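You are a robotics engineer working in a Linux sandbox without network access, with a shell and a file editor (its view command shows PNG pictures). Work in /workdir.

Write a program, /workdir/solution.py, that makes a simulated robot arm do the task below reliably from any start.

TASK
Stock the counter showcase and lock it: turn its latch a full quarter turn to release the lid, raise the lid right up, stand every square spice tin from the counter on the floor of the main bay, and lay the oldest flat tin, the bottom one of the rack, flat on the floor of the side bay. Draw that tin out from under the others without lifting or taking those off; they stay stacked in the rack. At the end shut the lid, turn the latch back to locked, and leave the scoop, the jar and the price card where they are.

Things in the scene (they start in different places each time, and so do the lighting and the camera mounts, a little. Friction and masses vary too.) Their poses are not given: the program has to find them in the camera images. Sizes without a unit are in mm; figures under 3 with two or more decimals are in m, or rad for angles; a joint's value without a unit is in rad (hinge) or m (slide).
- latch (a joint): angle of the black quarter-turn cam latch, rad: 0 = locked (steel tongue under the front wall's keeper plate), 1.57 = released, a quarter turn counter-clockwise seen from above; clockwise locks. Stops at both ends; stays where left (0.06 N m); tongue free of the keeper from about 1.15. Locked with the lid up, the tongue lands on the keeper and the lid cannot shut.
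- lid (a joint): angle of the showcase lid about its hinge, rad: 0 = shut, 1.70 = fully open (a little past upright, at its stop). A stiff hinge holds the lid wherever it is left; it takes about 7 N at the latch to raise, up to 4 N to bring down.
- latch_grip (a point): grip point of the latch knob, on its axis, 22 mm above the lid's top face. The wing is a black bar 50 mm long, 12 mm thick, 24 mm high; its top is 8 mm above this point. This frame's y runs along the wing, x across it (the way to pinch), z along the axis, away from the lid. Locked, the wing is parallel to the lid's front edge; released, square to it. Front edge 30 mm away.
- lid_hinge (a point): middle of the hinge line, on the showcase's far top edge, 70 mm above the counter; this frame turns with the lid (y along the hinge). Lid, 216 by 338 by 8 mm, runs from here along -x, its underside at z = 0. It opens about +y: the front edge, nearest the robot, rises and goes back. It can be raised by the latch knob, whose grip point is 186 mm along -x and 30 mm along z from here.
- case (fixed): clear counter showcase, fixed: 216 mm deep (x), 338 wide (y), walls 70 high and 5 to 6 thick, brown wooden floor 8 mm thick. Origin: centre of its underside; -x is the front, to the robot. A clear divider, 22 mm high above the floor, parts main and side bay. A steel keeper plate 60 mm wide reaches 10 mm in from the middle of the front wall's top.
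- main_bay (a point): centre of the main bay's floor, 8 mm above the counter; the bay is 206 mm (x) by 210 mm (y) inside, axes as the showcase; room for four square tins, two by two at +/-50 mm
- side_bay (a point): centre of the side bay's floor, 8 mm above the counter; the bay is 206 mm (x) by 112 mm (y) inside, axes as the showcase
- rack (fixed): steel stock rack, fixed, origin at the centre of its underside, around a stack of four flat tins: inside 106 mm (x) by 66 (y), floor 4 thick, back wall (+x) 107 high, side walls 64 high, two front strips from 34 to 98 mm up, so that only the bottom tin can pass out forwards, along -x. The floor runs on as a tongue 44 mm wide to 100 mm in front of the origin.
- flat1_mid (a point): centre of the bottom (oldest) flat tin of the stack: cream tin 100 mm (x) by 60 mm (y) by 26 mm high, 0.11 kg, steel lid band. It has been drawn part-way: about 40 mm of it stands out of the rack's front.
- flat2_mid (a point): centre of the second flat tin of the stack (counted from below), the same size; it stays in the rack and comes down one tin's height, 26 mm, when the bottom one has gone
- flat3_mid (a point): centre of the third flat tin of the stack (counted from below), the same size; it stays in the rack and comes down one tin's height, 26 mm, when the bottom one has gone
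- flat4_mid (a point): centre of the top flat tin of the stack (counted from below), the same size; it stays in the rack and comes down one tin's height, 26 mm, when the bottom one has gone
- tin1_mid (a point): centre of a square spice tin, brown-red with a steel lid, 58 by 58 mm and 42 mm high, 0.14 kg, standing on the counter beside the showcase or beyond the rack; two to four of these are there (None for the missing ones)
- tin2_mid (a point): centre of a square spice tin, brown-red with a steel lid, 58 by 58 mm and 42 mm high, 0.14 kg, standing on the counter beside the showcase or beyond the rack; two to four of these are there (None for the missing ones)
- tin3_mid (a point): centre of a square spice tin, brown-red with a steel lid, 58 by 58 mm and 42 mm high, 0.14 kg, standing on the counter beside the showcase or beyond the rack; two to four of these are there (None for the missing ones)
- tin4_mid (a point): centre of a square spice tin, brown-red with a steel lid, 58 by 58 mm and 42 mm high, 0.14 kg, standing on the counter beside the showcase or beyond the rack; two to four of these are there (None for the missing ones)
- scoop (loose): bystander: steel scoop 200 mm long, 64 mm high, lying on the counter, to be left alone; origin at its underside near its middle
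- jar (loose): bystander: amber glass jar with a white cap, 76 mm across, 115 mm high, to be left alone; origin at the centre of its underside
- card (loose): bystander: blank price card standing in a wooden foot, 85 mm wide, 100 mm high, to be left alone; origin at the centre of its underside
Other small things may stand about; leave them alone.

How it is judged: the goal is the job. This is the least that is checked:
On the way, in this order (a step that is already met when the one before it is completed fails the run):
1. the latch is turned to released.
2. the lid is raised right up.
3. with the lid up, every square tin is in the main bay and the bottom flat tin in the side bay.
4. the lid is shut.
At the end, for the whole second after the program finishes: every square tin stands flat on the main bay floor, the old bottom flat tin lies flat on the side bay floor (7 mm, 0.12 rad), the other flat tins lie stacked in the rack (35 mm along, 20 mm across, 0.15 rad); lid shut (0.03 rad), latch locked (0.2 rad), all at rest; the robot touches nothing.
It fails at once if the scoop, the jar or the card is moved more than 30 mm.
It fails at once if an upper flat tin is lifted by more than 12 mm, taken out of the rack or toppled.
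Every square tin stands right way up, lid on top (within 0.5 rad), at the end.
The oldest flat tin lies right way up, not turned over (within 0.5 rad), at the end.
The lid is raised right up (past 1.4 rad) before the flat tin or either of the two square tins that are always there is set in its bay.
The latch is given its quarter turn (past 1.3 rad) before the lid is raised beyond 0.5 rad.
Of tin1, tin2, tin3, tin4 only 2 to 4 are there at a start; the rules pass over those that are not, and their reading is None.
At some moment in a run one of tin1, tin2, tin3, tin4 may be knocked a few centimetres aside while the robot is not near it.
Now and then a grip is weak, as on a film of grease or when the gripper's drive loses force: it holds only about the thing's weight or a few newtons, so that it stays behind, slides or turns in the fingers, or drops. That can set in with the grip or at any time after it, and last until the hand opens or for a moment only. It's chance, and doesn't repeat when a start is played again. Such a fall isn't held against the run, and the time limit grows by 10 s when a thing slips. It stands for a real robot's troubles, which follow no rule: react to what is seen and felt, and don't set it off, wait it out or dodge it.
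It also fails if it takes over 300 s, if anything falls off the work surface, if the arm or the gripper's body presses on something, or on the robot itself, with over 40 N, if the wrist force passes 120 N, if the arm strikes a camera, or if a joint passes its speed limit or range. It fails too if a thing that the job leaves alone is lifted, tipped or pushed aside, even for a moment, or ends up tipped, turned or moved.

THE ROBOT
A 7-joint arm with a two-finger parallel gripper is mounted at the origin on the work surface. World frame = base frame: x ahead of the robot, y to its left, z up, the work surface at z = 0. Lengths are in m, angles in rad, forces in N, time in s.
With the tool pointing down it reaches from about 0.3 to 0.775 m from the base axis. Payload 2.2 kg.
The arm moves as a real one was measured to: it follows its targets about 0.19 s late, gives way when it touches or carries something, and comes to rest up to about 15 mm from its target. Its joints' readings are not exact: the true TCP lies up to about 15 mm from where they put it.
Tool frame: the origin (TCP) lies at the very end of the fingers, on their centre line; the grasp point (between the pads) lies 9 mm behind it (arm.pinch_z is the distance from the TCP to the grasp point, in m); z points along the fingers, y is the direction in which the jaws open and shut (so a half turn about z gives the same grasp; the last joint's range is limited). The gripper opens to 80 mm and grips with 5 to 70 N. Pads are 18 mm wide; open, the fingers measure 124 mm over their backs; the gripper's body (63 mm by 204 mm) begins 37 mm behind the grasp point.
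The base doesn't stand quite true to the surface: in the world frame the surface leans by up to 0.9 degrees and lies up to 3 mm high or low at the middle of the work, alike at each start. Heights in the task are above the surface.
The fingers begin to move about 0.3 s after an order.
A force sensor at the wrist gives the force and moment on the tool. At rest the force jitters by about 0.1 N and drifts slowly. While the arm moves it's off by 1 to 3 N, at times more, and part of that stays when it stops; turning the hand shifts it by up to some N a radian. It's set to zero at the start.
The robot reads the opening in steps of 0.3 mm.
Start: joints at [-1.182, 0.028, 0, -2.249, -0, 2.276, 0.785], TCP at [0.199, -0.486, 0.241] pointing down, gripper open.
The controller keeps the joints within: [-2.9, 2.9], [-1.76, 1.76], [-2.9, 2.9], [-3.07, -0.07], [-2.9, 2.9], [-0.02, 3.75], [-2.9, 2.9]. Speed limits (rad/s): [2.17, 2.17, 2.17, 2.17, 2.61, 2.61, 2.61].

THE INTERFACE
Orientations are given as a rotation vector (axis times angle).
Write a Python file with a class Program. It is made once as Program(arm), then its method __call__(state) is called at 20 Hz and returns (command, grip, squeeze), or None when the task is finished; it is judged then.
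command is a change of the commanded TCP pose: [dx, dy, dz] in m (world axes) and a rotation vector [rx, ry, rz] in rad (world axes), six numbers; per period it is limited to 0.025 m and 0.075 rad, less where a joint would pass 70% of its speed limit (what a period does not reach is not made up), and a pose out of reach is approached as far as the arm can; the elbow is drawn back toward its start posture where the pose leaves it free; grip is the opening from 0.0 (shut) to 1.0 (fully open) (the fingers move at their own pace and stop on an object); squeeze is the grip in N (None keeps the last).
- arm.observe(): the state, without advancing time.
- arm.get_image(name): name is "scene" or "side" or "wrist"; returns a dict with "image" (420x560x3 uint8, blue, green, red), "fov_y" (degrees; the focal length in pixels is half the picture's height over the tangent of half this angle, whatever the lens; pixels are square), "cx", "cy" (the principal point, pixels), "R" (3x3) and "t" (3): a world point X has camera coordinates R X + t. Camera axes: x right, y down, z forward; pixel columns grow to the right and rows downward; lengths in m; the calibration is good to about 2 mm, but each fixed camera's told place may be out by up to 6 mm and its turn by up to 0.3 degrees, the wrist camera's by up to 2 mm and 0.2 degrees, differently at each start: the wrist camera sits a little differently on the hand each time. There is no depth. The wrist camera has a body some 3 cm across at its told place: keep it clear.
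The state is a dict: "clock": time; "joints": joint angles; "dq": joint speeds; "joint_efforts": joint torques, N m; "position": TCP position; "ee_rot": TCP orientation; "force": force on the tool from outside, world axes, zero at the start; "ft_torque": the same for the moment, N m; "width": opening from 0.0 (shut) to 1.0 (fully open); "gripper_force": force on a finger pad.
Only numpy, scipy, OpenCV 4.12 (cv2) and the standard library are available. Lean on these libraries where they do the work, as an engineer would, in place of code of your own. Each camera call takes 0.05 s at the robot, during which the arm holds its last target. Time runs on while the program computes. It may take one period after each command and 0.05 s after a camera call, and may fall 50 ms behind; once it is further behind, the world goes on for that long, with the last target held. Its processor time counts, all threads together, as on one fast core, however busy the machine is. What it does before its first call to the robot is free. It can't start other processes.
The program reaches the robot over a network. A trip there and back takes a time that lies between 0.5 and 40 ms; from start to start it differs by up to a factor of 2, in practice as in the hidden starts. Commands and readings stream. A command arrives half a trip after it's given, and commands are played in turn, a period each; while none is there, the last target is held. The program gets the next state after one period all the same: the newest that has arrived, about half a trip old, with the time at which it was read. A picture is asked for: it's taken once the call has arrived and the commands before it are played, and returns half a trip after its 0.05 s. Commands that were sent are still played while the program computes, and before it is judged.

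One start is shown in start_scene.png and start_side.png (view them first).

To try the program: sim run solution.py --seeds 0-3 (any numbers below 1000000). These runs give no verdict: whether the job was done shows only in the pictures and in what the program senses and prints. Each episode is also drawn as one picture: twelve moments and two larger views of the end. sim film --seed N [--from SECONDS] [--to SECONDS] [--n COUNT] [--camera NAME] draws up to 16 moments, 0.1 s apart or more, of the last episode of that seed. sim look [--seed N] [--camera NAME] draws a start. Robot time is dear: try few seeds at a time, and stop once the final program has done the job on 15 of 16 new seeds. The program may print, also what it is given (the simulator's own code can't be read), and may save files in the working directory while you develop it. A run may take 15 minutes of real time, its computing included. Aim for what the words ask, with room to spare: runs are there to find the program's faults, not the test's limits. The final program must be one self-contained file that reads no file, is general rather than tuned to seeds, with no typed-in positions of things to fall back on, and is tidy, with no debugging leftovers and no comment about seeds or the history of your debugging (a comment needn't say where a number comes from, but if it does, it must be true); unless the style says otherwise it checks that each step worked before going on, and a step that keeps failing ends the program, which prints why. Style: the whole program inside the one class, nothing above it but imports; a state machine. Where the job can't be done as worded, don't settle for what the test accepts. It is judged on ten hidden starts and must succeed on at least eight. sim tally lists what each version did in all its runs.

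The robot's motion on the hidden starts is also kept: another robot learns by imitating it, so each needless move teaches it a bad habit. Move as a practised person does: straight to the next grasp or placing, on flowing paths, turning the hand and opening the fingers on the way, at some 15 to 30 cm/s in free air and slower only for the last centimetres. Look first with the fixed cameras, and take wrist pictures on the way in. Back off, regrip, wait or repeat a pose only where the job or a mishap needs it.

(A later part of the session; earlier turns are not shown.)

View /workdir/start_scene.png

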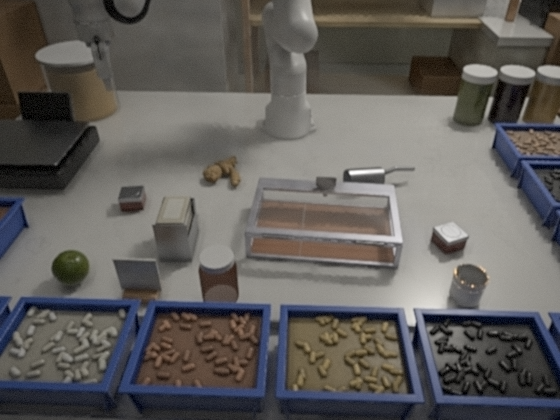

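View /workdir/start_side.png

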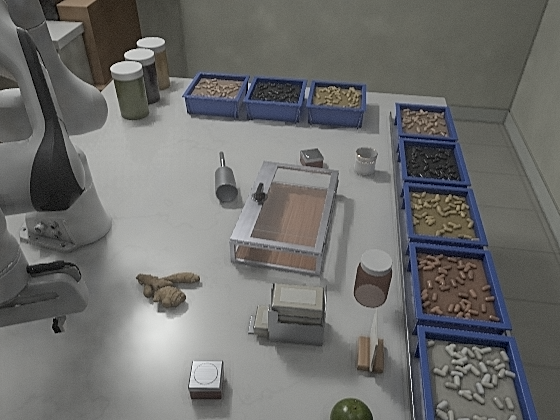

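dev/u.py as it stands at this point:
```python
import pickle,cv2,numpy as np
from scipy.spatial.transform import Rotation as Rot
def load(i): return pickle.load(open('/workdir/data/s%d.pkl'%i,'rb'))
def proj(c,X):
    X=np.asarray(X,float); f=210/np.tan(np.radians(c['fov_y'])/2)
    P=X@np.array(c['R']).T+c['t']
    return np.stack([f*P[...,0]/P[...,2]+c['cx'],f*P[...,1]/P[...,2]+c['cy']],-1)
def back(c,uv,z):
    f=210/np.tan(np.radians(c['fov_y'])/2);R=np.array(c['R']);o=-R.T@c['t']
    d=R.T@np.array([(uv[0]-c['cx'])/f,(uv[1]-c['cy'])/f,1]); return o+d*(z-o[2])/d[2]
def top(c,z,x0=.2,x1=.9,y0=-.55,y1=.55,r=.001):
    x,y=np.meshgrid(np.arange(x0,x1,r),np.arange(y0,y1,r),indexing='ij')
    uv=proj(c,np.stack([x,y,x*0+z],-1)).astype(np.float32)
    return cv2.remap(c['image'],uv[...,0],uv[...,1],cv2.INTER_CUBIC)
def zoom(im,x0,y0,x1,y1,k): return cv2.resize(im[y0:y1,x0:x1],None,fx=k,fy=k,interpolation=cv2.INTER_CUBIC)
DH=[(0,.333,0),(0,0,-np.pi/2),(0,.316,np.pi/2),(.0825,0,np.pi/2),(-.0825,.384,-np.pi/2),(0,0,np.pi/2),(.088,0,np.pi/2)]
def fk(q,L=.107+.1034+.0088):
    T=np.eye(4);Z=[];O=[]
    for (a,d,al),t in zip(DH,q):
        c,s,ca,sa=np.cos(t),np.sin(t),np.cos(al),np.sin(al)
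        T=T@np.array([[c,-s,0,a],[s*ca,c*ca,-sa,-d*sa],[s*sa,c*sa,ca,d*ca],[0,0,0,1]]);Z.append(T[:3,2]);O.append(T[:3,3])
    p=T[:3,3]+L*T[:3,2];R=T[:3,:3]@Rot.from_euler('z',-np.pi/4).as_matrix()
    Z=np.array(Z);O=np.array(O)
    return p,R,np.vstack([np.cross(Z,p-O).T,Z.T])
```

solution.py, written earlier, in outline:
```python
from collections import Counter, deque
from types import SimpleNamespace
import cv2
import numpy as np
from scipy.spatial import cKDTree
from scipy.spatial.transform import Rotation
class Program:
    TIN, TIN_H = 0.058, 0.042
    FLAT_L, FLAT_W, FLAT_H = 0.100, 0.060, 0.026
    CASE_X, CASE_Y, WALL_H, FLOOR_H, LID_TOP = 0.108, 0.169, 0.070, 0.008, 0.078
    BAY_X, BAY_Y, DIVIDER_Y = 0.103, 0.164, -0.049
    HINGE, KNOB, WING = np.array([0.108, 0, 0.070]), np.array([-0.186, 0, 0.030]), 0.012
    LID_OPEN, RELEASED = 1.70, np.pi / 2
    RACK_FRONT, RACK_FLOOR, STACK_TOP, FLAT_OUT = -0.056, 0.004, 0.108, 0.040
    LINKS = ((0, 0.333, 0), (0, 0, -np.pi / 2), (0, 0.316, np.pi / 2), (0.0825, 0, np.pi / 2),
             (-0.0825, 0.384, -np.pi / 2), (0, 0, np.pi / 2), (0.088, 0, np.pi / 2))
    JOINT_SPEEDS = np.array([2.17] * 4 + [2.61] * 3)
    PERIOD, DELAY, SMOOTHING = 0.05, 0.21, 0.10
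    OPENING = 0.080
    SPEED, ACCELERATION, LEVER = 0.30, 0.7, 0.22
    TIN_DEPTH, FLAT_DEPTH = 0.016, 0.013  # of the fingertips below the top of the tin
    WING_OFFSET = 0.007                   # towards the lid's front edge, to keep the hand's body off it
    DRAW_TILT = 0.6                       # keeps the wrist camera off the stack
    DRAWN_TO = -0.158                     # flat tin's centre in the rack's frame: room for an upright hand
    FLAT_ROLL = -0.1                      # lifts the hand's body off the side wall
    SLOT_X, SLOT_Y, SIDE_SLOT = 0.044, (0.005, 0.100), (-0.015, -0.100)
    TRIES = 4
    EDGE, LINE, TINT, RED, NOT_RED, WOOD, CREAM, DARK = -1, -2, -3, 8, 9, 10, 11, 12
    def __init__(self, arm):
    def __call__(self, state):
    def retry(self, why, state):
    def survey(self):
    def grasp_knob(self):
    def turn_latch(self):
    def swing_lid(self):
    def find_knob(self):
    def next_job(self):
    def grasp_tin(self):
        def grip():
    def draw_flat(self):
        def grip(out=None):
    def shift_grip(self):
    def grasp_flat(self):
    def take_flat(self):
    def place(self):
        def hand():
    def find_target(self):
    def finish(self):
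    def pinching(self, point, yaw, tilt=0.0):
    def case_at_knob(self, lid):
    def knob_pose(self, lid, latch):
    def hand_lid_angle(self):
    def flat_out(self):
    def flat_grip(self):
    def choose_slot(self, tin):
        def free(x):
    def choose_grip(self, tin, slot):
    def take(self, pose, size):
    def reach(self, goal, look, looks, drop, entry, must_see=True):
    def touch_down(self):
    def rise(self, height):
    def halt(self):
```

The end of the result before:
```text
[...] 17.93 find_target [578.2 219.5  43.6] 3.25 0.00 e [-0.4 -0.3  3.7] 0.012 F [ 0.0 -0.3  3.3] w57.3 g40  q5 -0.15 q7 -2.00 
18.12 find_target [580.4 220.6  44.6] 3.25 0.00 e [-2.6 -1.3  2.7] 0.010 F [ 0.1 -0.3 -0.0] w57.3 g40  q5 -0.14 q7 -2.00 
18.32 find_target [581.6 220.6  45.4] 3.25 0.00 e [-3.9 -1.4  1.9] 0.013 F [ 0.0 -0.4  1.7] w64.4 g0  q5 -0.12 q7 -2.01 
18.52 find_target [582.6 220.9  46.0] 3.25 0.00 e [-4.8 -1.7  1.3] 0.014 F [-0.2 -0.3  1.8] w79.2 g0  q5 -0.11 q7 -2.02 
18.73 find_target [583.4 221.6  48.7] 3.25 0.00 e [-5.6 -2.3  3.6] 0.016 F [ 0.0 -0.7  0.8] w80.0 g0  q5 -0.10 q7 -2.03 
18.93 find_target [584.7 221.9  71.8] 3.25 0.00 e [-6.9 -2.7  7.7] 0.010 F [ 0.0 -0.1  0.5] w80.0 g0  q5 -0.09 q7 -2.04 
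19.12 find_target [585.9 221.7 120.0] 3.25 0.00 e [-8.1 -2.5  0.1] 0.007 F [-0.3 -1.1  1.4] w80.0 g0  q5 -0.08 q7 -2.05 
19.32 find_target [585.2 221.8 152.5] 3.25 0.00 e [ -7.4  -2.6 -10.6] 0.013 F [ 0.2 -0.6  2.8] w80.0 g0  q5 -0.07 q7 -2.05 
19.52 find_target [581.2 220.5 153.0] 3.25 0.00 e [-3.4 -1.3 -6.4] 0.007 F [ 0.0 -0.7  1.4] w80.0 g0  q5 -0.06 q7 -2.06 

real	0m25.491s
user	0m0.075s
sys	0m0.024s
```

```bash
cd /workdir/dev; cat > ident.py <<'E'
from u import *
import sys
sys.path.insert(0,'..')
from solution import Program
np.set_printoptions(precision=3,suppress=True,linewidth=200)
log,_=pickle.load(open('../data/exp1.pkl','rb'))
sets=[]
t=np.array([l[0]['clock'] for l in log]);q=np.array([l[0]['joints'] for l in log]);dq=np.array([l[0]['dq'] for l in log])
P=np.array([l[1] for l in log]);R=Rot.from_rotvec([l[2] for l in log])
sets.append((t,q,dq,P,R,t<10))
for s in sys.argv[1:]:
    T=pickle.load(open('../data/r%s.pkl'%s,'rb'))['ticks']
    t=np.array([k['st']['clock'] for k in T]);q=np.array([k['st']['joints'] for k in T]);dq=np.array([k['st']['dq'] for k in T])
    P=np.array([k['ref'][:3]+k['bias'][:3] for k in T]);R=Rot.from_rotvec([k['bias'][3:] for k in T])*Program.rotation(np.array([k['ref'] for k in T]))
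    m=np.array([not k['contact'] for k in T]); m=np.convolve(~m,np.ones(13),'same')==0
    k=np.r_[True,np.diff(t)>1e-6]
    sets.append((t[k],q[k],dq[k],P[k],R[k],m[k]))
from scipy.spatial.transform import Slerp
W=np.array([1,1,1,.25,.25,.25])
for d in(.1,.15,.2):
 for eps in(.0005,.002,.006):
  A=[];B=[]
  for t,q,dq,P,R,m in sets:
    s=np.zeros(7);tt=np.clip(t-d,t[0],t[-1]);Rd=Slerp(t,R)(tt);Pd=np.stack([np.interp(tt,t,c) for c in P.T],1);dd=np.gradient(dq,t,axis=0)
    for i in range(1,len(t)):
        s=np.clip(s+(q[i]-q[i-1])/eps,-1,1)
        if not m[i]: continue
        p,r,J=fk(q[i]);e=np.r_[Pd[i]-p,(Rd[i]*Rot.from_matrix(r).inv()).as_rotvec()]
        A.append(np.hstack([J*s,J*dq[i],J*dd[i]])*W[:,None]);B.append(e*W)
  A=np.vstack(A);B=np.concatenate(B);x=np.linalg.lstsq(A,B,rcond=None)[0]
  print(d,eps,(B-A@x).reshape(-1,6).std(0)*1000,'\n   fr',x[:7]*1000,'\n   tau',x[7:14],'acc',x[14:])
E
python3 ident.py 1; cat > fits.py <<'E'
from u import *
import sys
np.set_printoptions(precision=1,suppress=True,linewidth=220,floatmode='fixed')
for s in sys.argv[1:]:
  L=pickle.load(open('/workdir/data/r%s.pkl'%s,'rb'))
  for i,m,p0,(p,I,q),h in L['fits']:
    t,n,c,name,st,*_=L['pics'][i]
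    print(s,i,'%.1f %-10s n%3d'%(t,name,len(m)),'tcp',st['position']*1000,'fit',p*1000,'from',(p0-p)*1000,'sd',np.sqrt(np.diag(np.linalg.inv(I+np.eye(4))))*1000,'%.2f'%q)
  print({k:getattr(v,'pose',v)*1000 for k,v in L['final'].items() if v is not None and not isinstance(v,list)})
  print('cpu',[(round(k['st']['clock'],1),round(k['cpu'],2)) for k in L['ticks'] if k['cpu']>.1])
E
python3 fits.py 1
```

```text
0.1 0.0005 [5.886 4.487 5.379 2.483 2.828 2.07 ] 
   fr [ 1.722  2.015  0.318 -0.855  4.155  7.587  8.36 ] 
   tau [0.159 0.235 0.17  0.246 0.193 0.274 0.19 ] acc [0.008 0.015 0.008 0.015 0.003 0.009 0.006]
0.1 0.002 [5.92  4.485 5.442 2.54  2.829 2.1  ] 
   fr [ 1.379  1.364 -0.143 -1.226  3.09   6.699  7.869] 
   tau [0.16  0.238 0.172 0.247 0.199 0.278 0.191] acc [0.008 0.015 0.008 0.015 0.003 0.01  0.006]
0.1 0.006 [5.967 4.465 5.491 2.596 2.837 2.116] 
   fr [ 0.895  0.782 -0.695 -1.544  1.861  5.659  7.492] 
   tau [0.162 0.24  0.174 0.249 0.205 0.283 0.192] acc [0.008 0.015 0.008 0.015 0.004 0.01  0.006]
0.15 0.0005 [5.557 4.008 4.642 2.28  2.627 1.824] 
   fr [ 1.418  1.924  0.27  -0.593  4.725  8.8    8.42 ] 
   tau [0.112 0.194 0.122 0.202 0.149 0.223 0.141] acc [ 0.002  0.009  0.003  0.009  0.     0.004 -0.   ]
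0.15 0.002 [5.593 4.017 4.676 2.339 2.647 1.877] 
   fr [ 1.188  1.553 -0.086 -0.894  3.7    8.107  7.893] 
   tau [0.112 0.196 0.123 0.203 0.154 0.226 0.142] acc [ 0.003  0.009  0.003  0.009  0.     0.005 -0.   ]
0.15 0.006 [5.645 4.004 4.707 2.402 2.667 1.912] 
   fr [ 0.749  1.221 -0.61  -1.203  2.47   7.282  7.488] 
   tau [0.114 0.198 0.125 0.204 0.16  0.231 0.142] acc [ 0.003  0.009  0.003  0.009  0.     0.005 -0.   ]
0.2 0.0005 [5.347 3.755 4.309 2.119 2.49  1.883] 
   fr [ 1.264  1.986  0.346 -0.337  5.348  9.977  8.885] 
   tau [0.063 0.149 0.072 0.154 0.1   0.169 0.09 ] acc [-0.001  0.003 -0.     0.004 -0.003 -0.001 -0.004]
0.2 0.002 [5.384 3.774 4.32  2.178 2.522 1.947] 
   fr [ 1.131  1.819  0.09  -0.577  4.403  9.439  8.353] 
   tau [0.064 0.15  0.074 0.155 0.105 0.172 0.091] acc [-0.001  0.004 -0.     0.004 -0.002  0.    -0.004]
0.2 0.006 [5.437 3.77  4.336 2.247 2.556 2.007] 
   fr [ 0.765  1.65  -0.363 -0.887  3.06   8.773  7.913] 
   tau [0.065 0.151 0.075 0.157 0.112 0.176 0.091] acc [-0.     0.004 -0.     0.004 -0.002  0.001 -0.004]
1 2 2.8 grasp_knob n180 tcp [390.5 -13.6 210.8] fit [530.9 119.1  -7.4 101.2] from [-0.5  1.0 -0.6 25.6] sd [0.4 0.3 2.6 2.7] 0.61
1 3 3.1 grasp_knob n180 tcp [419.7  58.9 201.1] fit [535.8 122.4   2.7  89.1] from [ -1.1  -3.4  -0.9 -18.1] sd [0.1 0.5 0.7 2.2] 0.36
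1 4 3.4 grasp_knob n180 tcp [439.5 106.4 178.8] fit [540.5 119.3   8.7 108.9] from [-1.3  2.5 -2.4 12.6] sd [0.1 0.4 0.8 1.7] 0.41
1 5 11.8 grasp_tin  n 48 tcp [471.4 334.3 197.4] fit [ 457.2  402.2    1.5 1193.7] from [  0.8   0.8  -1.5 -22.6] sd [0.2 0.1 0.9 7.4] 0.89
1 5 11.8 grasp_tin  n 40 tcp [471.4 334.3 197.4] fit [ 458.3  402.2    7.7 1193.7] from [-1.1 -0.0 -6.2 -0.0] sd [   0.3    0.1    1.1 1000.0] 0.91
1 6 12.1 grasp_tin  n 48 tcp [452.0 369.8 163.0] fit [ 458.1  402.4    7.1 1191.6] from [ 0.0 -0.2  0.3  7.4] sd [0.2 0.2 0.7 6.8] 0.83
1 6 12.1 grasp_tin  n 40 tcp [452.0 369.8 163.0] fit [ 458.6  403.1    9.0 1191.6] from [-0.5 -0.7 -1.9 -0.0] sd [   0.2    0.2    0.9 1000.0] 0.84
1 7 12.4 grasp_tin  n 48 tcp [447.7 397.2 125.5] fit [ 457.5  403.0    7.5 1185.6] from [ 1.1 -0.1  0.9  9.2] sd [0.1 0.2 0.5 6.2] 0.81
1 7 12.4 grasp_tin  n 40 tcp [447.7 397.2 125.5] fit [ 458.1  403.7    9.4 1185.6] from [-0.6 -0.7 -1.9  0.0] sd [   0.1    0.3    0.7 1000.0] 0.81
1 8 15.8 place      n168 tcp [529.8 295.6 133.7] fit [539.2 119.6  -7.5  93.2] from [  0.9   0.5   5.5 -10.2] sd [0.4 0.5 0.8 4.2] 0.50
1 9 16.4 place      n168 tcp [556.5 235.3 133.8] fit [545.6 115.7  -7.8 105.5] from [-2.4  0.0  0.7  7.9] sd [0.4 0.2 0.4 3.9] 0.53
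{'case': array([544.6, 116.1,  -7.7, 103.8]), 'case_seen': array([534.4, 120.1,   0.0,  96.9]), 'case_shut': array([540.1, 120.1,   6.1, 103.0]), 'case_open': array([536.9, 109.9,   9.1, 103.0]), 'rack': array([ 598.4, -229.6,    0.0,   -3.8]), 'flat': array([ 558.4, -229.5,    4.0,   -3.8])}
cpu [(0.0, 0.57)]
```

```bash
cd /workdir/dev; cat > ov.py <<'E'
from u import *
import sys
sys.path.insert(0,'..')
from solution import Program
p=Program(None)
def overlay(c,m,pose,h=None,k=1.5):
    v=p.make_view(c);im=cv2.convertScaleAbs(zoom(c['image'],0,0,560,420,k),alpha=1.3)
    if h is not None:
        cs,_=cv2.findContours(h,cv2.RETR_LIST,cv2.CHAIN_APPROX_SIMPLE);cv2.polylines(im,[(x*k).astype(int) for x in cs],True,(255,100,0))
    m,px,_=p.facing(v,p.moved(m,p.rot_z(pose[3]),pose[:3]))
    for q,r in zip(px,m):
        if abs(q).max()<2000: cv2.circle(im,tuple(np.rint((q+.5)*k-.5).astype(int)),1,(0,255,0) if r[12]<0 else (255,0,255),-1)
    return im
def sheet(ims,n=2,name='a'):
    while len(ims)%n: ims.append(ims[0]*0)
    cv2.imwrite('/workdir/pics/%s.png'%name,np.vstack([np.hstack(ims[i:i+n]) for i in range(0,len(ims),n)]))
if __name__=='__main__':
    ims=[]
    for a in sys.argv[1:]:
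        s,idx=a.split(':');L=pickle.load(open('/workdir/data/r%s.pkl'%s,'rb'))
        for i in map(int,idx.split(',')):
            f=[x for x in L['fits'] if x[0]==i];c=L['pics'][i][2]
            k=1.5 if len(' '.join(sys.argv).replace(',',' ').split())<=7 else 1
            im=overlay(c,f[-1][1],f[-1][3][0],f[-1][4],k) if f else zoom(c['image'],0,0,560,420,k)
            cv2.putText(im,'%s:%d %s %.1f'%(s,i,L['pics'][i][3],L['pics'][i][0]),(5,15),0,.5,(0,255,255));ims.append(im)
    sheet(ims,2 if k>1 else 3)
E
python3 ov.py 1:2,3,4,8,9,10
python3 - <<'E'
import re
s=open('ident.py').read()
s=s.replace("for d in(.1,.15,.2)","for d in(.15,.2,.25,.3)").replace("(.0005,.002,.006)","(.0005,)").replace("J*dd[i]])","J*dd[i],J,J*q[i]])").replace("x[14:])","x[14:21],'\\n   c',x[21:28],x[28:])")
open('ident2.py','w').write(s)
E
python3 ident2.py 1
```

View /workdir/pics/a.png

```text
0.15 0.0005 [4.993 3.172 4.218 2.154 2.835 1.875] 
   fr [ 2.901  4.708 -0.198 -0.665  5.843 17.25   8.811] 
   tau [0.103 0.182 0.136 0.193 0.129 0.204 0.139] acc [0.003 0.007 0.005 0.007 0.001 0.002 0.   ] 
   c [-0.014 -0.014  0.009 -0.062  0.003  0.035  0.   ] [-0.    -0.012  0.022 -0.021  0.041 -0.016  0.   ]
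0.2 0.0005 [4.718 2.946 3.966 1.951 2.716 1.909] 
   fr [ 2.684  4.59  -0.018 -0.419  6.754 18.173  8.853] 
   tau [0.055 0.138 0.086 0.147 0.081 0.15  0.088] acc [ 0.     0.002  0.002  0.002 -0.001 -0.002 -0.003] 
   c [-0.016 -0.013  0.012 -0.059  0.002  0.038  0.001] [ 0.    -0.01   0.021 -0.02   0.044 -0.018  0.001]
0.25 0.0005 [4.562 2.806 3.866 1.797 2.641 2.048] 
   fr [ 2.565  4.586  0.044 -0.211  7.723 19.003  8.934] 
   tau [0.006 0.091 0.037 0.097 0.028 0.095 0.036] acc [-0.001 -0.002  0.001 -0.002 -0.002 -0.005 -0.004] 
   c [-0.017 -0.014  0.013 -0.056  0.002  0.036  0.001] [-0.    -0.008  0.022 -0.019  0.046 -0.017  0.002]
0.3 0.0005 [4.482 2.74  3.838 1.696 2.59  2.143] 
   fr [ 2.341  4.628  0.053 -0.029  8.524 19.658  8.913] 
   tau [-0.043  0.04  -0.013  0.047 -0.026  0.038 -0.015] acc [ 0.    -0.004  0.003 -0.004 -0.002 -0.007 -0.002] 
   c [-0.017 -0.014  0.014 -0.053  0.002  0.032  0.001] [-0.    -0.006  0.021 -0.017  0.046 -0.015  0.002]
```

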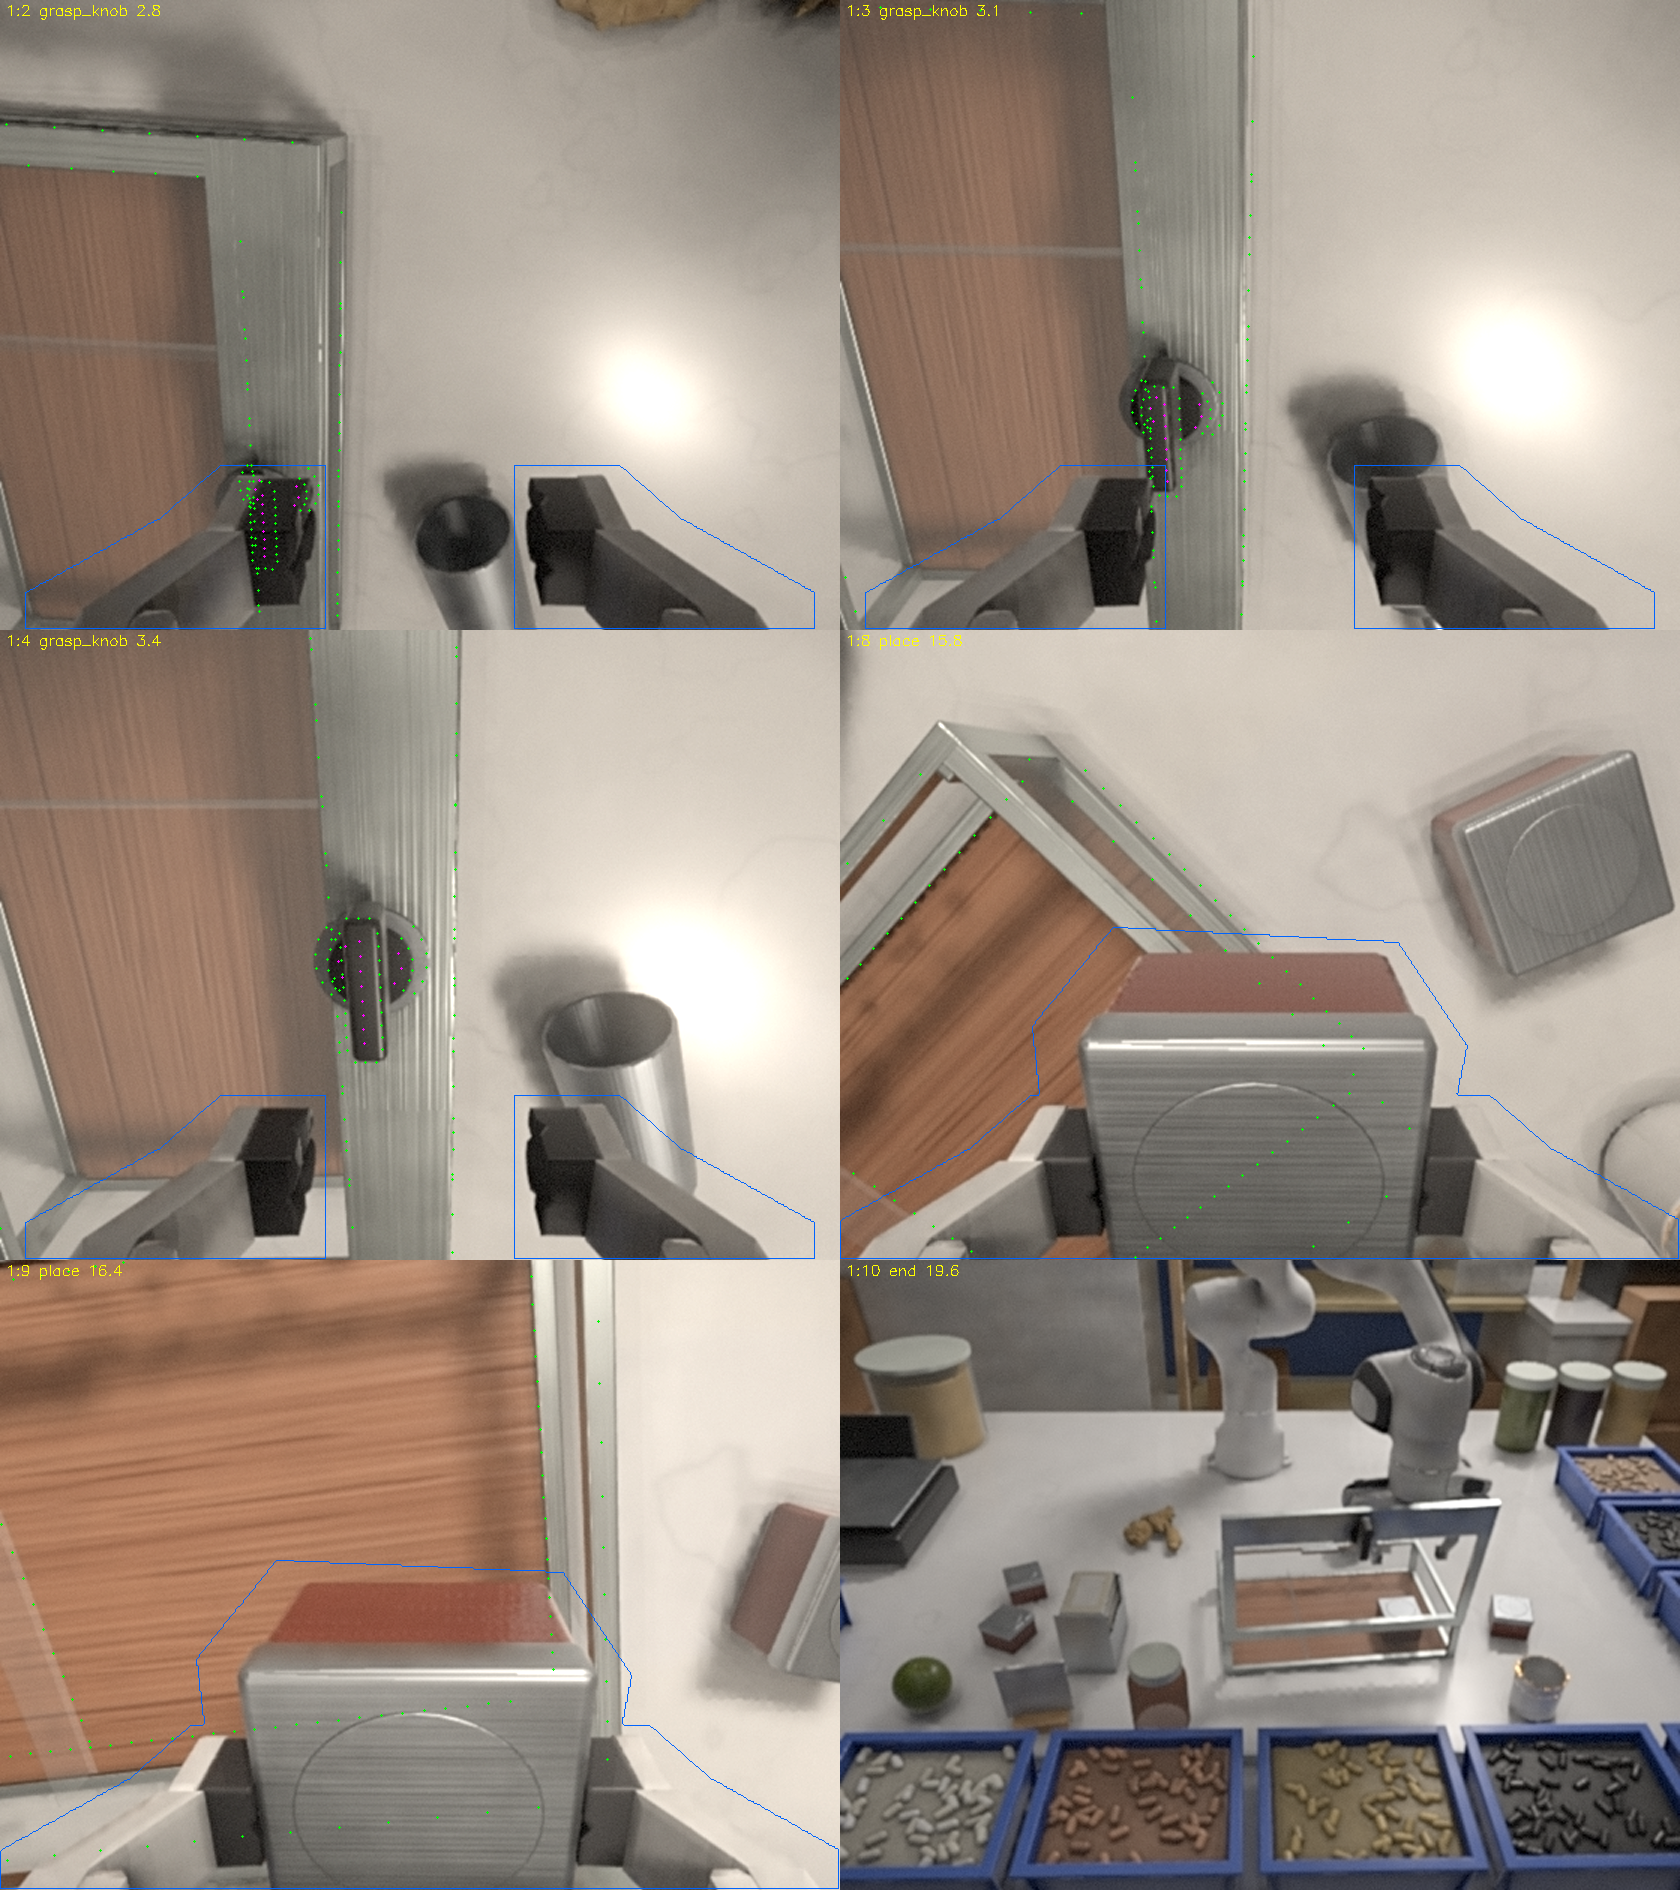

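```bash
cd /workdir/dev; cat > ident3.py <<'E'
exec(open('ident.py').read().split("for d in")[0])
np.set_printoptions(precision=1,floatmode='fixed')
d=.2;A=[];B=[];I=[]
for t,q,dq,P,R,m in sets:
    s=np.zeros(7);tt=np.clip(t-d,t[0],t[-1]);Rd=Slerp(t,R)(tt);Pd=np.stack([np.interp(tt,t,c) for c in P.T],1)
    for i in range(1,len(t)):
        s=np.clip(s+(q[i]-q[i-1])/.0005,-1,1)
        if not m[i]: continue
        p,r,J=fk(q[i]);e=np.r_[Pd[i]-p,(Rd[i]*Rot.from_matrix(r).inv()).as_rotvec()]
        Jr=np.delete(J,2,1);Jr=J[:,[0,1,3,4,5,6]]
        I.append((t[i],np.linalg.solve(Jr,e)*1000,dq[i]*100,q[i]))
for t,e,v,q in I[::3]: print('%.2f'%t,e,v)
E
python3 ident3.py 1
```

```text
0.22 [ 0.1  0.0 -0.0 -0.0  0.0  0.2] [ 0.0  0.2 -0.2 -0.1  0.1 -0.3 -0.1]
0.37 [ 0.6  0.0 -0.0  0.0  0.1  0.9] [-0.2  0.1  0.2 -0.1 -0.2 -0.1  0.0]
0.52 [ 4.7  0.5 -0.4 -0.0  0.9  8.7] [ 0.8  0.4  1.1  0.1 -0.2  0.0  0.0]
0.67 [15.4  2.5 -1.7 -0.3  4.2 31.4] [ 5.9 -0.0  6.2  0.1 -0.1  0.1 17.3]
0.82 [25.9  7.6 -2.1 -1.0 10.2 51.2] [14.1  1.7 12.6 -0.0 -0.1  0.2 41.8]
0.97 [33.3 15.6  2.8 -2.6 18.0 68.0] [22.6  5.0 18.1 -0.1  0.0  0.2 63.3]
1.12 [37.7 28.3 17.1 -6.5 20.1 81.8] [30.1 10.9 20.6  3.9  0.1  5.9 80.1]
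1.27 [ 38.9  41.7  32.7 -14.3  17.7  92.0] [35.5 19.6 19.4 15.9  0.3  3.8 89.6]
1.42 [ 36.9  52.6  45.5 -22.7  15.2  96.4] [38.3 27.8 15.4 27.2 -5.5  0.4 92.4]
1.57 [ 32.0  58.9  55.0 -26.2  10.3  92.3] [38.6 33.0  9.6 33.9 -8.1  0.4 85.8]
1.81 [ 20.3  54.6  59.1 -27.1  -4.8  73.6] [30.9 31.0  0.4 32.8 -6.1  0.1 54.9]
1.96 [ 11.4  40.2  49.2 -25.4 -11.0  58.1] [12.4 18.7 -0.0 19.9 -2.7 -0.1 30.0]
2.11 [ 11.7  34.1  44.5 -26.3 -16.6  50.7] [12.7 15.9  0.0 18.9 -1.2  0.1 25.6]
2.26 [  5.1  25.9  36.1 -27.1 -20.5  40.0] [11.8 10.4 -3.0 12.5 -0.1 -0.1 14.1]
2.41 [ -0.8  16.8  26.6 -24.3 -21.3  29.0] [ 6.7  4.2 -5.7  4.5 -0.1 -0.0  2.9]
2.56 [ -0.0  13.3  23.0 -20.5 -21.3  25.3] [ 3.5  0.3 -5.8  1.1  0.2  0.1 -0.1]
2.71 [  1.7  12.9  22.1 -17.2 -21.2  23.1] [ 4.0 -0.0 -4.8  0.3 -0.3 -0.0  0.1]
2.86 [  1.8  12.6  21.7 -14.1 -21.1  21.0] [ 4.3  0.2 -4.4  0.4 -0.1 -0.0 -0.2]
3.01 [  1.3  12.4  21.5 -11.2 -21.1  19.1] [ 4.0  0.1 -4.3 -0.1  0.1  0.1  0.3]
3.16 [  1.0  12.2  21.4  -8.5 -21.0  17.3] [ 4.0 -0.1 -4.1  0.0  0.1 -0.3  0.0]
3.40 [  0.9  11.8  21.1  -4.4 -20.9  14.5] [ 3.0  0.2 -3.1  0.3  0.1 -0.1  0.1]
3.55 [  0.7  11.9  20.8  -2.9 -20.5  13.5] [ 2.1  0.3 -2.2  0.0 -0.0  0.2  0.4]
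3.70 [  0.4  13.4  19.0  -1.3 -16.9  11.9] [ 2.8  0.7 -3.4  0.1 -0.0  0.1  0.2]
3.85 [-0.8 16.7 12.2 -0.2 -2.9  8.9] [ 2.1  4.8 -3.7  0.3  0.0  0.4  0.1]
4.00 [-2.3 19.0  0.5  0.3 22.2  4.7] [ 1.5 10.0 -4.4 -0.2  0.2  0.8  0.1]
4.24 [ -3.9  18.0 -14.3  -0.1  43.7  -4.1] [ 0.0 16.4 -3.9 -6.5 -0.0 20.9 -0.2]
4.39 [ -3.7  12.3 -15.4  -0.0  42.7  -7.7] [-0.0 11.1 -2.3 -3.5 -0.1 15.6  0.1]
4.54 [ -4.3  13.8 -14.8  -0.3  42.0 -11.3] [-0.0 12.3 -3.8 -6.7  0.1 20.2 -1.9]
4.69 [ -3.9  13.9 -11.8   0.3  39.3 -12.4] [ 0.1 13.7 -3.6 -5.1 -0.3 18.0 -2.8]
4.84 [ -2.6   8.2 -10.0   1.5  33.5 -12.1] [-0.1 10.2 -2.5 -1.8 -0.3 10.7 -2.0]
4.99 [ -1.4   2.1 -10.4   2.9  29.1 -11.7] [ 0.8  4.2 -1.6  0.2  0.0  3.7 -1.2]
5.14 [ -1.1   0.1 -10.4   4.4  27.5 -12.0] [ 1.6 -0.2 -1.3  0.0 -0.1  0.2 -0.2]
5.29 [ -1.6   0.1 -10.5   5.8  27.1 -12.9] [ 1.5 -0.0 -1.5 -0.0 -0.2  0.3 -0.1]
5.44 [ -1.8   0.1 -10.5   7.2  27.0 -13.7] [ 1.4 -0.1 -1.4 -0.2  0.3 -0.2 -0.3]
5.59 [ -1.8   0.0 -10.5   8.6  27.0 -14.2] [ 1.4  0.1 -1.6 -0.1  0.2  0.0 -0.3]
5.74 [ -1.7  -0.0 -10.5   9.9  27.0 -14.7] [ 1.2 -0.1 -1.1  0.1 -0.1 -0.1 -0.3]
5.89 [ -1.7  -0.1 -10.5  11.1  27.0 -15.2] [ 1.2  0.2 -1.1 -0.0  0.1 -0.1 -0.1]
6.32 [ -1.7  -0.3 -10.7  13.1  26.9 -16.7] [ 0.3  0.2 -0.0  0.0  0.0 -0.1 -0.1]
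6.47 [ -1.6  -0.4 -10.8  13.4  26.9 -16.6] [ 0.6 -0.2 -0.4 -0.0  0.3 -0.0 -1.4]
6.62 [ -1.1  -3.6 -13.9  13.7  26.9 -21.6] [ 0.3 -0.2  0.2  0.0  0.1 -0.2 -8.6]
6.77 [  0.5 -13.0 -23.1  14.0  26.7 -32.9] [  1.1   0.0   0.0   0.1  -0.1  -0.1 -22.3]
6.92 [  3.1 -29.0 -38.1  14.2  26.3 -48.4] [ -0.0  -3.1   3.0  -3.8  -0.0   0.3 -39.8]
7.07 [  4.1 -43.1 -50.7  11.0  25.0 -64.7] [  0.0 -11.8   7.2 -11.2   0.1   0.1 -56.7]
7.22 [  2.6 -51.8 -58.6   5.9  22.1 -81.2] [ -0.3 -19.4   9.9 -17.8  -0.0  -0.1 -73.6]
7.37 [  0.8 -56.8 -62.3  -0.3  16.9 -94.5] [ -4.5 -24.8  15.1 -22.1   0.0   0.0 -88.8]
7.52 [   0.8  -59.6  -62.5   -3.9    9.5 -103.1] [ -6.6 -27.5  16.8 -24.5  -1.9  -0.1 -99.0]
7.67 [   1.6  -60.8  -60.1   -4.2    0.1 -107.8] [  -5.6  -29.0   16.5  -25.2   -0.2   -0.1 -104.6]
7.82 [   1.7  -60.4  -55.4   -2.1  -10.7 -108.4] [  -2.7  -28.4   14.0  -24.1   -0.1   -0.0 -103.0]
7.97 [   1.3  -58.0  -49.6    3.2  -18.0 -105.4] [  0.1 -27.3  10.6 -21.1   0.1  -5.2 -95.9]
8.12 [  1.1 -53.5 -44.1   9.5 -19.5 -97.7] [ -0.1 -24.5   8.3 -17.4   0.1  -6.5 -83.9]
8.27 [  2.2 -47.3 -38.2  15.6 -19.7 -85.1] [ -0.2 -20.0   5.7 -13.8   0.3  -5.8 -68.4]
8.42 [  3.9 -40.6 -32.0  20.7 -19.8 -69.1] [  3.6 -14.7   0.3 -10.2   0.2  -3.6 -49.6]
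8.57 [  3.1 -34.3 -26.4  24.0 -19.9 -53.3] [  4.1  -9.0   0.1  -6.5   0.0  -2.0 -29.3]
8.72 [ -0.1 -29.0 -21.6  25.4 -20.0 -40.0] [  3.5  -4.4  -0.2  -3.6   0.1  -0.4 -13.4]
8.87 [ -2.1 -25.8 -18.6  26.1 -20.2 -30.8] [ 5.3 -0.9 -4.9 -1.2 -0.1  0.2 -4.5]
9.02 [ -1.7 -25.4 -17.8  26.8 -20.2 -27.0] [ 6.0 -0.1 -6.1 -0.0  0.5  0.1 -1.9]
9.17 [ -1.1 -25.5 -17.7  27.0 -20.2 -25.7] [ 5.8 -0.2 -6.1 -0.2  0.5 -0.1 -0.5]
9.32 [ -1.1 -25.6 -17.7  26.9 -20.2 -25.3] [ 5.8  0.0 -5.6 -0.2  0.6 -0.2 -0.3]
9.47 [ -1.2 -25.7 -17.7  26.9 -20.2 -25.3] [ 5.3  0.2 -5.5  0.3  0.6 -0.1 -0.3]
9.62 [ -1.2 -25.7 -17.7  26.9 -20.2 -25.3] [ 4.8  0.1 -5.2  0.1  0.6  0.1 -0.0]
9.86 [ -1.2 -25.9 -17.7  26.8 -20.2 -25.3] [ 4.3 -0.3 -4.1 -0.1  0.4  0.2 -0.4]
0.03 [-0.0  0.9  1.6 -0.0 -2.6  0.0] [-0.2  0.0  0.1  0.0  0.1 -0.2  0.1]
0.78 [ 4.8 -5.5 -7.1 -0.0 -0.7  6.4] [-0.0  0.1 -0.1 -0.3 -0.1 -0.2 -0.1]
0.93 [  9.5 -15.1 -19.4  -0.0   2.6  15.9] [ 2.3 -0.0  3.2 -3.2 -0.4  0.1  1.6]
1.07 [ 24.3 -51.7 -61.6   1.0  18.2  39.8] [ 10.8 -13.5  12.1 -23.9  -0.1  -0.0  27.5]
1.23 [  36.0  -86.7 -100.8    7.0   39.0   56.1] [ 21.3 -34.7  22.8 -47.6  -0.2   5.8  52.7]
1.38 [  36.9  -98.3 -110.7   17.6   44.6   56.8] [ 29.0 -47.3  29.2 -58.6   6.8  10.3  62.8]
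1.52 [  36.1  -93.2 -101.8   23.3   42.8   54.7] [ 31.5 -48.9  30.0 -55.7  14.9   8.5  62.7]
1.68 [ 40.9 -84.1 -88.9  26.2  39.5  57.0] [ 34.9 -43.5  30.5 -47.5  20.2   6.3  62.4]
1.82 [ 48.4 -74.7 -76.3  27.4  36.3  62.0] [ 39.7 -35.7  32.1 -37.9  23.3   4.7  65.8]
1.98 [ 55.2 -64.3 -64.1  27.2  33.8  67.5] [ 44.3 -27.2  33.4 -27.5  24.7   4.2  70.3]
2.12 [ 60.2 -51.3 -51.6  25.4  32.4  72.9] [ 47.4 -17.5  34.2 -16.9  23.7   4.2  74.9]
2.27 [ 63.0 -35.4 -38.4  22.0  32.0  78.0] [47.7 -7.0 34.7 -6.8 19.6  5.7 79.1]
2.42 [ 63.4 -15.9 -23.8  16.7  32.0  83.0] [45.5  0.1 34.9 -0.1 13.7  8.4 82.6]
2.58 [60.5 17.6  2.2  8.3 29.2 89.1] [42.2  4.3 35.6  3.5  5.3 11.0 86.1]
2.73 [53.4 52.2 27.2 -4.2 28.1 94.4] [35.9 21.4 35.2 18.7  0.0 11.3 88.4]
2.97 [ 46.3 100.2  48.6 -58.1  42.2 124.7] [ 20.3  37.1  21.7  26.2 -11.1   7.6  61.0]
3.12 [ 29.5  85.1  38.3 -53.8  37.1  94.3] [ 12.7  44.7  18.3  23.5 -41.3  20.9  78.0]
3.36 [ 19.3 104.7  51.4 -80.2  36.2 106.9] [ 15.8  48.6   1.8  22.3 -35.8  12.3  52.6]
3.60 [ -6.6  93.2  26.0 -82.6  50.7  70.7] [ 13.6  40.2 -13.1  10.1 -27.5  16.6  27.3]
3.75 [ -6.3  70.6  22.0 -65.9  38.0  54.8] [ 19.6  38.1 -29.0   5.7 -41.3  26.9  24.3]
3.90 [ -2.7  61.3  23.6 -60.9  30.6  51.8] [ 22.9  36.8 -31.5   7.4 -23.4  20.3  10.3]
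4.05 [  4.3  26.4  17.4 -37.8  16.2  38.1] [ 20.1  19.6 -23.1   8.1  -4.6   6.9  -0.3]
4.20 [  3.0  29.5  11.8 -46.9  25.3  46.1] [ 24.0  12.8 -24.4   3.2 -10.0  11.9   5.8]
4.35 [  0.9  31.5  10.4 -50.6  28.0  48.6] [ 24.5  12.9 -24.9  -0.0 -11.3  15.2   8.1]
10.20 [ -8.2 -44.2 -33.5  24.1  -4.9 -26.1] [-0.3 -1.6 -2.4 11.9  6.9  0.2 -8.1]
10.35 [ -7.5 -61.0 -26.1  26.2 -40.3 -26.6] [  0.1 -12.7  -2.0  26.2   6.9 -36.5  -7.5]
10.50 [ -4.5 -65.4 -51.4  22.9 -26.2 -24.6] [  1.2 -25.1  -0.0   5.1   5.9 -24.8 -11.1]
10.65 [   2.1 -117.8 -165.4   23.5   27.6  -31.5] [  9.4 -40.4   0.3 -45.8   4.8  -0.7 -20.6]
10.80 [   3.8 -158.6 -245.8   25.7   85.4  -39.1] [ 12.7 -57.7   8.6 -96.1   3.2  27.8 -21.6]
10.95 [   5.0 -163.2 -252.7   27.7   97.0  -47.7] [  15.0  -61.6   13.0 -114.6    2.5   47.7  -27.0]
11.10 [  11.0 -133.6 -206.2   28.2   86.5  -57.5] [  18.8  -48.2   15.7 -101.3    1.0   50.7  -33.9]
11.25 [  16.6  -96.7 -152.4   27.4   72.3  -64.1] [ 23.6 -26.0  16.7 -74.4  -0.0  48.4 -37.9]
11.40 [  20.7  -65.0 -108.6   21.4   60.0  -66.1] [ 25.6  -4.0  16.0 -47.0   0.1  43.8 -41.3]
11.55 [ 24.6 -33.8 -71.3   8.4  51.4 -63.0] [ 26.9   6.2  13.8 -29.2   0.1  37.1 -44.0]
11.70 [ 27.4  -2.7 -41.3  -8.0  47.9 -56.7] [ 28.2  22.2  11.8  -8.2 -10.2  32.0 -41.2]
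11.85 [ 28.5  17.3 -22.9 -15.2  45.6 -51.9] [ 29.3  34.7   8.7  -0.0 -18.8  34.9 -37.3]
12.20 [ 12.5  24.9   4.6 -20.3  29.5 -16.5] [ 12.0  29.1  -0.1  14.4 -11.4  12.9  -5.1]
12.35 [  8.8  27.6   1.6 -26.5  35.6   4.2] [ 9.6 22.1 -4.8 12.3 -6.8 11.6  0.1]
12.59 [  2.9  46.3   1.4 -41.8  48.4  42.3] [ 15.3  41.4 -19.8   9.7  -4.7  30.4   1.3]
12.74 [  6.0  22.4  -3.8 -37.1  36.7  47.1] [  9.1  29.8 -11.7  11.0  -1.8  17.4   3.6]
12.89 [  7.7   5.9 -10.8 -32.8  29.6  46.0] [ 11.3  19.6 -12.0   9.8  -0.1   9.6   5.1]
13.04 [  8.0  -9.1 -18.1 -26.2  24.2  43.3] [11.0  7.0 -9.8  7.9 -0.2  0.5  5.8]
13.19 [  7.2 -10.4 -23.0 -21.0  26.6  40.3] [10.7  1.1 -9.4  3.7 -0.2  0.3  5.9]
13.34 [  6.0   3.1 -21.7 -18.9  36.9  38.4] [ 9.9  7.2 -9.5  0.6 -0.2  8.9  4.8]
13.49 [  5.5   6.4 -19.5 -12.6  37.6  33.5] [ 7.1 12.2 -7.7  0.9 -0.4 11.0  2.0]
14.59 [  6.8 -69.8 -52.9  28.1 -10.6 -21.0] [  0.2 -12.6  -0.0   0.1   7.1  -0.1  -7.7]
14.74 [   1.3 -111.5  -72.8   41.9  -43.0  -60.2] [ -1.8 -38.9   0.1  -0.4   4.2 -36.7 -51.4]
14.89 [ -14.9  -98.9  -83.8   48.2  -23.6 -135.0] [ -22.6  -42.0    8.2   -2.2    0.0  -36.2 -116.7]
15.04 [ -17.4  -72.5  -81.2   43.7   -5.7 -157.5] [ -37.5  -25.4   12.6  -11.3   -0.2  -14.0 -143.9]
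15.19 [ -12.9  -61.3  -71.9   37.9   -5.5 -158.4] [ -37.4   -9.2   12.1  -11.5    0.1   -2.0 -150.0]
15.34 [ -10.7  -62.9  -65.2   32.0  -12.5 -156.2] [ -33.8   -2.9   11.7   -6.7   -0.1   -1.6 -149.8]
15.49 [ -11.4  -65.9  -61.8   25.4  -17.5 -153.9] [ -30.8   -3.2   10.4   -2.5   -0.0   -4.8 -149.1]
15.64 [ -13.1  -65.9  -59.3   18.3  -19.6 -151.6] [ -29.5   -4.7    9.0    0.3    0.1   -7.0 -149.3]
15.79 [ -14.4  -63.0  -55.1   11.1  -21.3 -149.0] [ -28.7   -4.8    7.8   -0.0    0.0   -7.0 -149.6]
16.03 [ -14.8  -46.0  -44.5   -0.4  -16.0 -160.4] [-16.2  -1.5   3.6   0.0  -4.7  -0.9 -82.3]
16.18 [ -15.3  -35.4  -38.2    0.9  -11.7 -126.7] [ -17.4    0.4    2.5   -0.5   -8.0   -0.0 -127.1]
16.33 [ -19.6  -16.2  -25.1   -2.0   -2.9 -143.4] [ -23.6    6.9    1.4   -0.1   -9.9   -0.2 -134.1]
16.57 [ -3.2  28.2  -8.6 -21.9  44.7 -45.4] [ -7.0  24.3  -0.1   0.8  -6.9  15.4 -33.8]
16.73 [ -2.3  13.9  -6.1 -22.2  32.5 -15.9] [ 0.9 26.1 -2.5  4.9 -5.4 21.5 -9.8]
16.88 [ -2.1   8.0  -3.0 -26.4  26.3  -4.1] [ 7.2 24.0 -9.6 10.0  0.1 15.8 -5.9]
17.02 [ -0.6  -8.5  -8.5 -21.1  19.2  -1.2] [ 8.7 13.1 -9.5 11.7 -0.1  5.1 -1.6]
17.18 [ -0.6 -14.3 -14.4 -15.6  20.2  -0.7] [ 9.4  4.1 -8.6  9.4  0.1  1.2 -0.2]
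17.32 [ -1.2 -15.7 -19.4  -8.3  22.9  -0.8] [ 8.1  0.5 -7.9  5.1  0.0  0.9 -0.3]
17.48 [ -1.7 -12.6 -22.5  -0.0  27.0  -1.7] [ 7.0  1.6 -7.6  1.0  0.1  5.3 -0.2]
17.62 [ -2.3   8.1 -18.8   2.1  39.9   1.5] [ 7.0 14.1 -8.1  0.1  1.1 16.5 -0.1]
17.77 [ -1.4   0.1 -17.3   8.7  31.1  -2.1] [ 4.6 16.8 -6.1  0.5  4.2 14.3 -0.3]
17.93 [ -1.1  -3.7 -18.3  12.2  26.9  -5.8] [ 4.2  0.6 -3.8  6.0  6.0 -0.2 -0.4]
18.07 [ -2.0 -23.0 -25.8  19.7  11.7 -17.4] [ 1.3 -0.1 -1.3  2.3  8.3  0.0 -1.8]
18.23 [ -1.6 -26.5 -28.8  17.6   7.4 -18.4] [ 1.4 -0.1 -1.7  0.5  6.9  0.2 -4.3]
18.38 [ -1.1 -30.5 -33.8  15.6   3.1 -18.2] [ 1.7  0.3 -2.3  1.9  5.3 -0.1 -4.7]
18.52 [ -0.9 -34.5 -38.3  13.8  -0.9 -17.3] [ 3.0 -0.1 -3.1 -0.1  3.9 -0.1 -3.9]
18.68 [ -0.7 -48.4 -45.3  15.2 -13.3 -18.0] [ 3.2 -3.8 -2.4  0.1  3.8 -0.0 -4.0]
18.82 [ -0.2 -79.7 -59.0  21.1 -35.6 -21.3] [  1.9 -21.9  -0.7   0.1   5.8 -24.8  -4.5]
18.98 [  -0.0 -105.4  -69.7   26.8  -48.4  -24.5] [  1.2 -44.3  -0.1   0.1   8.2 -46.5  -5.4]
19.12 [ -0.9 -87.5 -66.5  24.7 -34.9 -23.5] [  1.3 -44.8  -0.1   0.0   7.3 -41.8  -4.0]
19.27 [ -2.2 -56.9 -62.8  20.3 -12.9 -21.4] [  3.2 -23.3  -2.4  -2.2   4.8 -17.6  -2.4]
19.43 [ -2.8 -42.0 -58.9  18.4  -4.5 -20.6] [ 3.1 -3.2 -3.0 -5.9  2.5  0.1 -1.6]
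19.57 [ -2.6 -40.7 -55.5  18.8  -0.1 -20.8] [ 2.2  0.2 -3.1 -7.2  2.3  0.1 -2.4]
```

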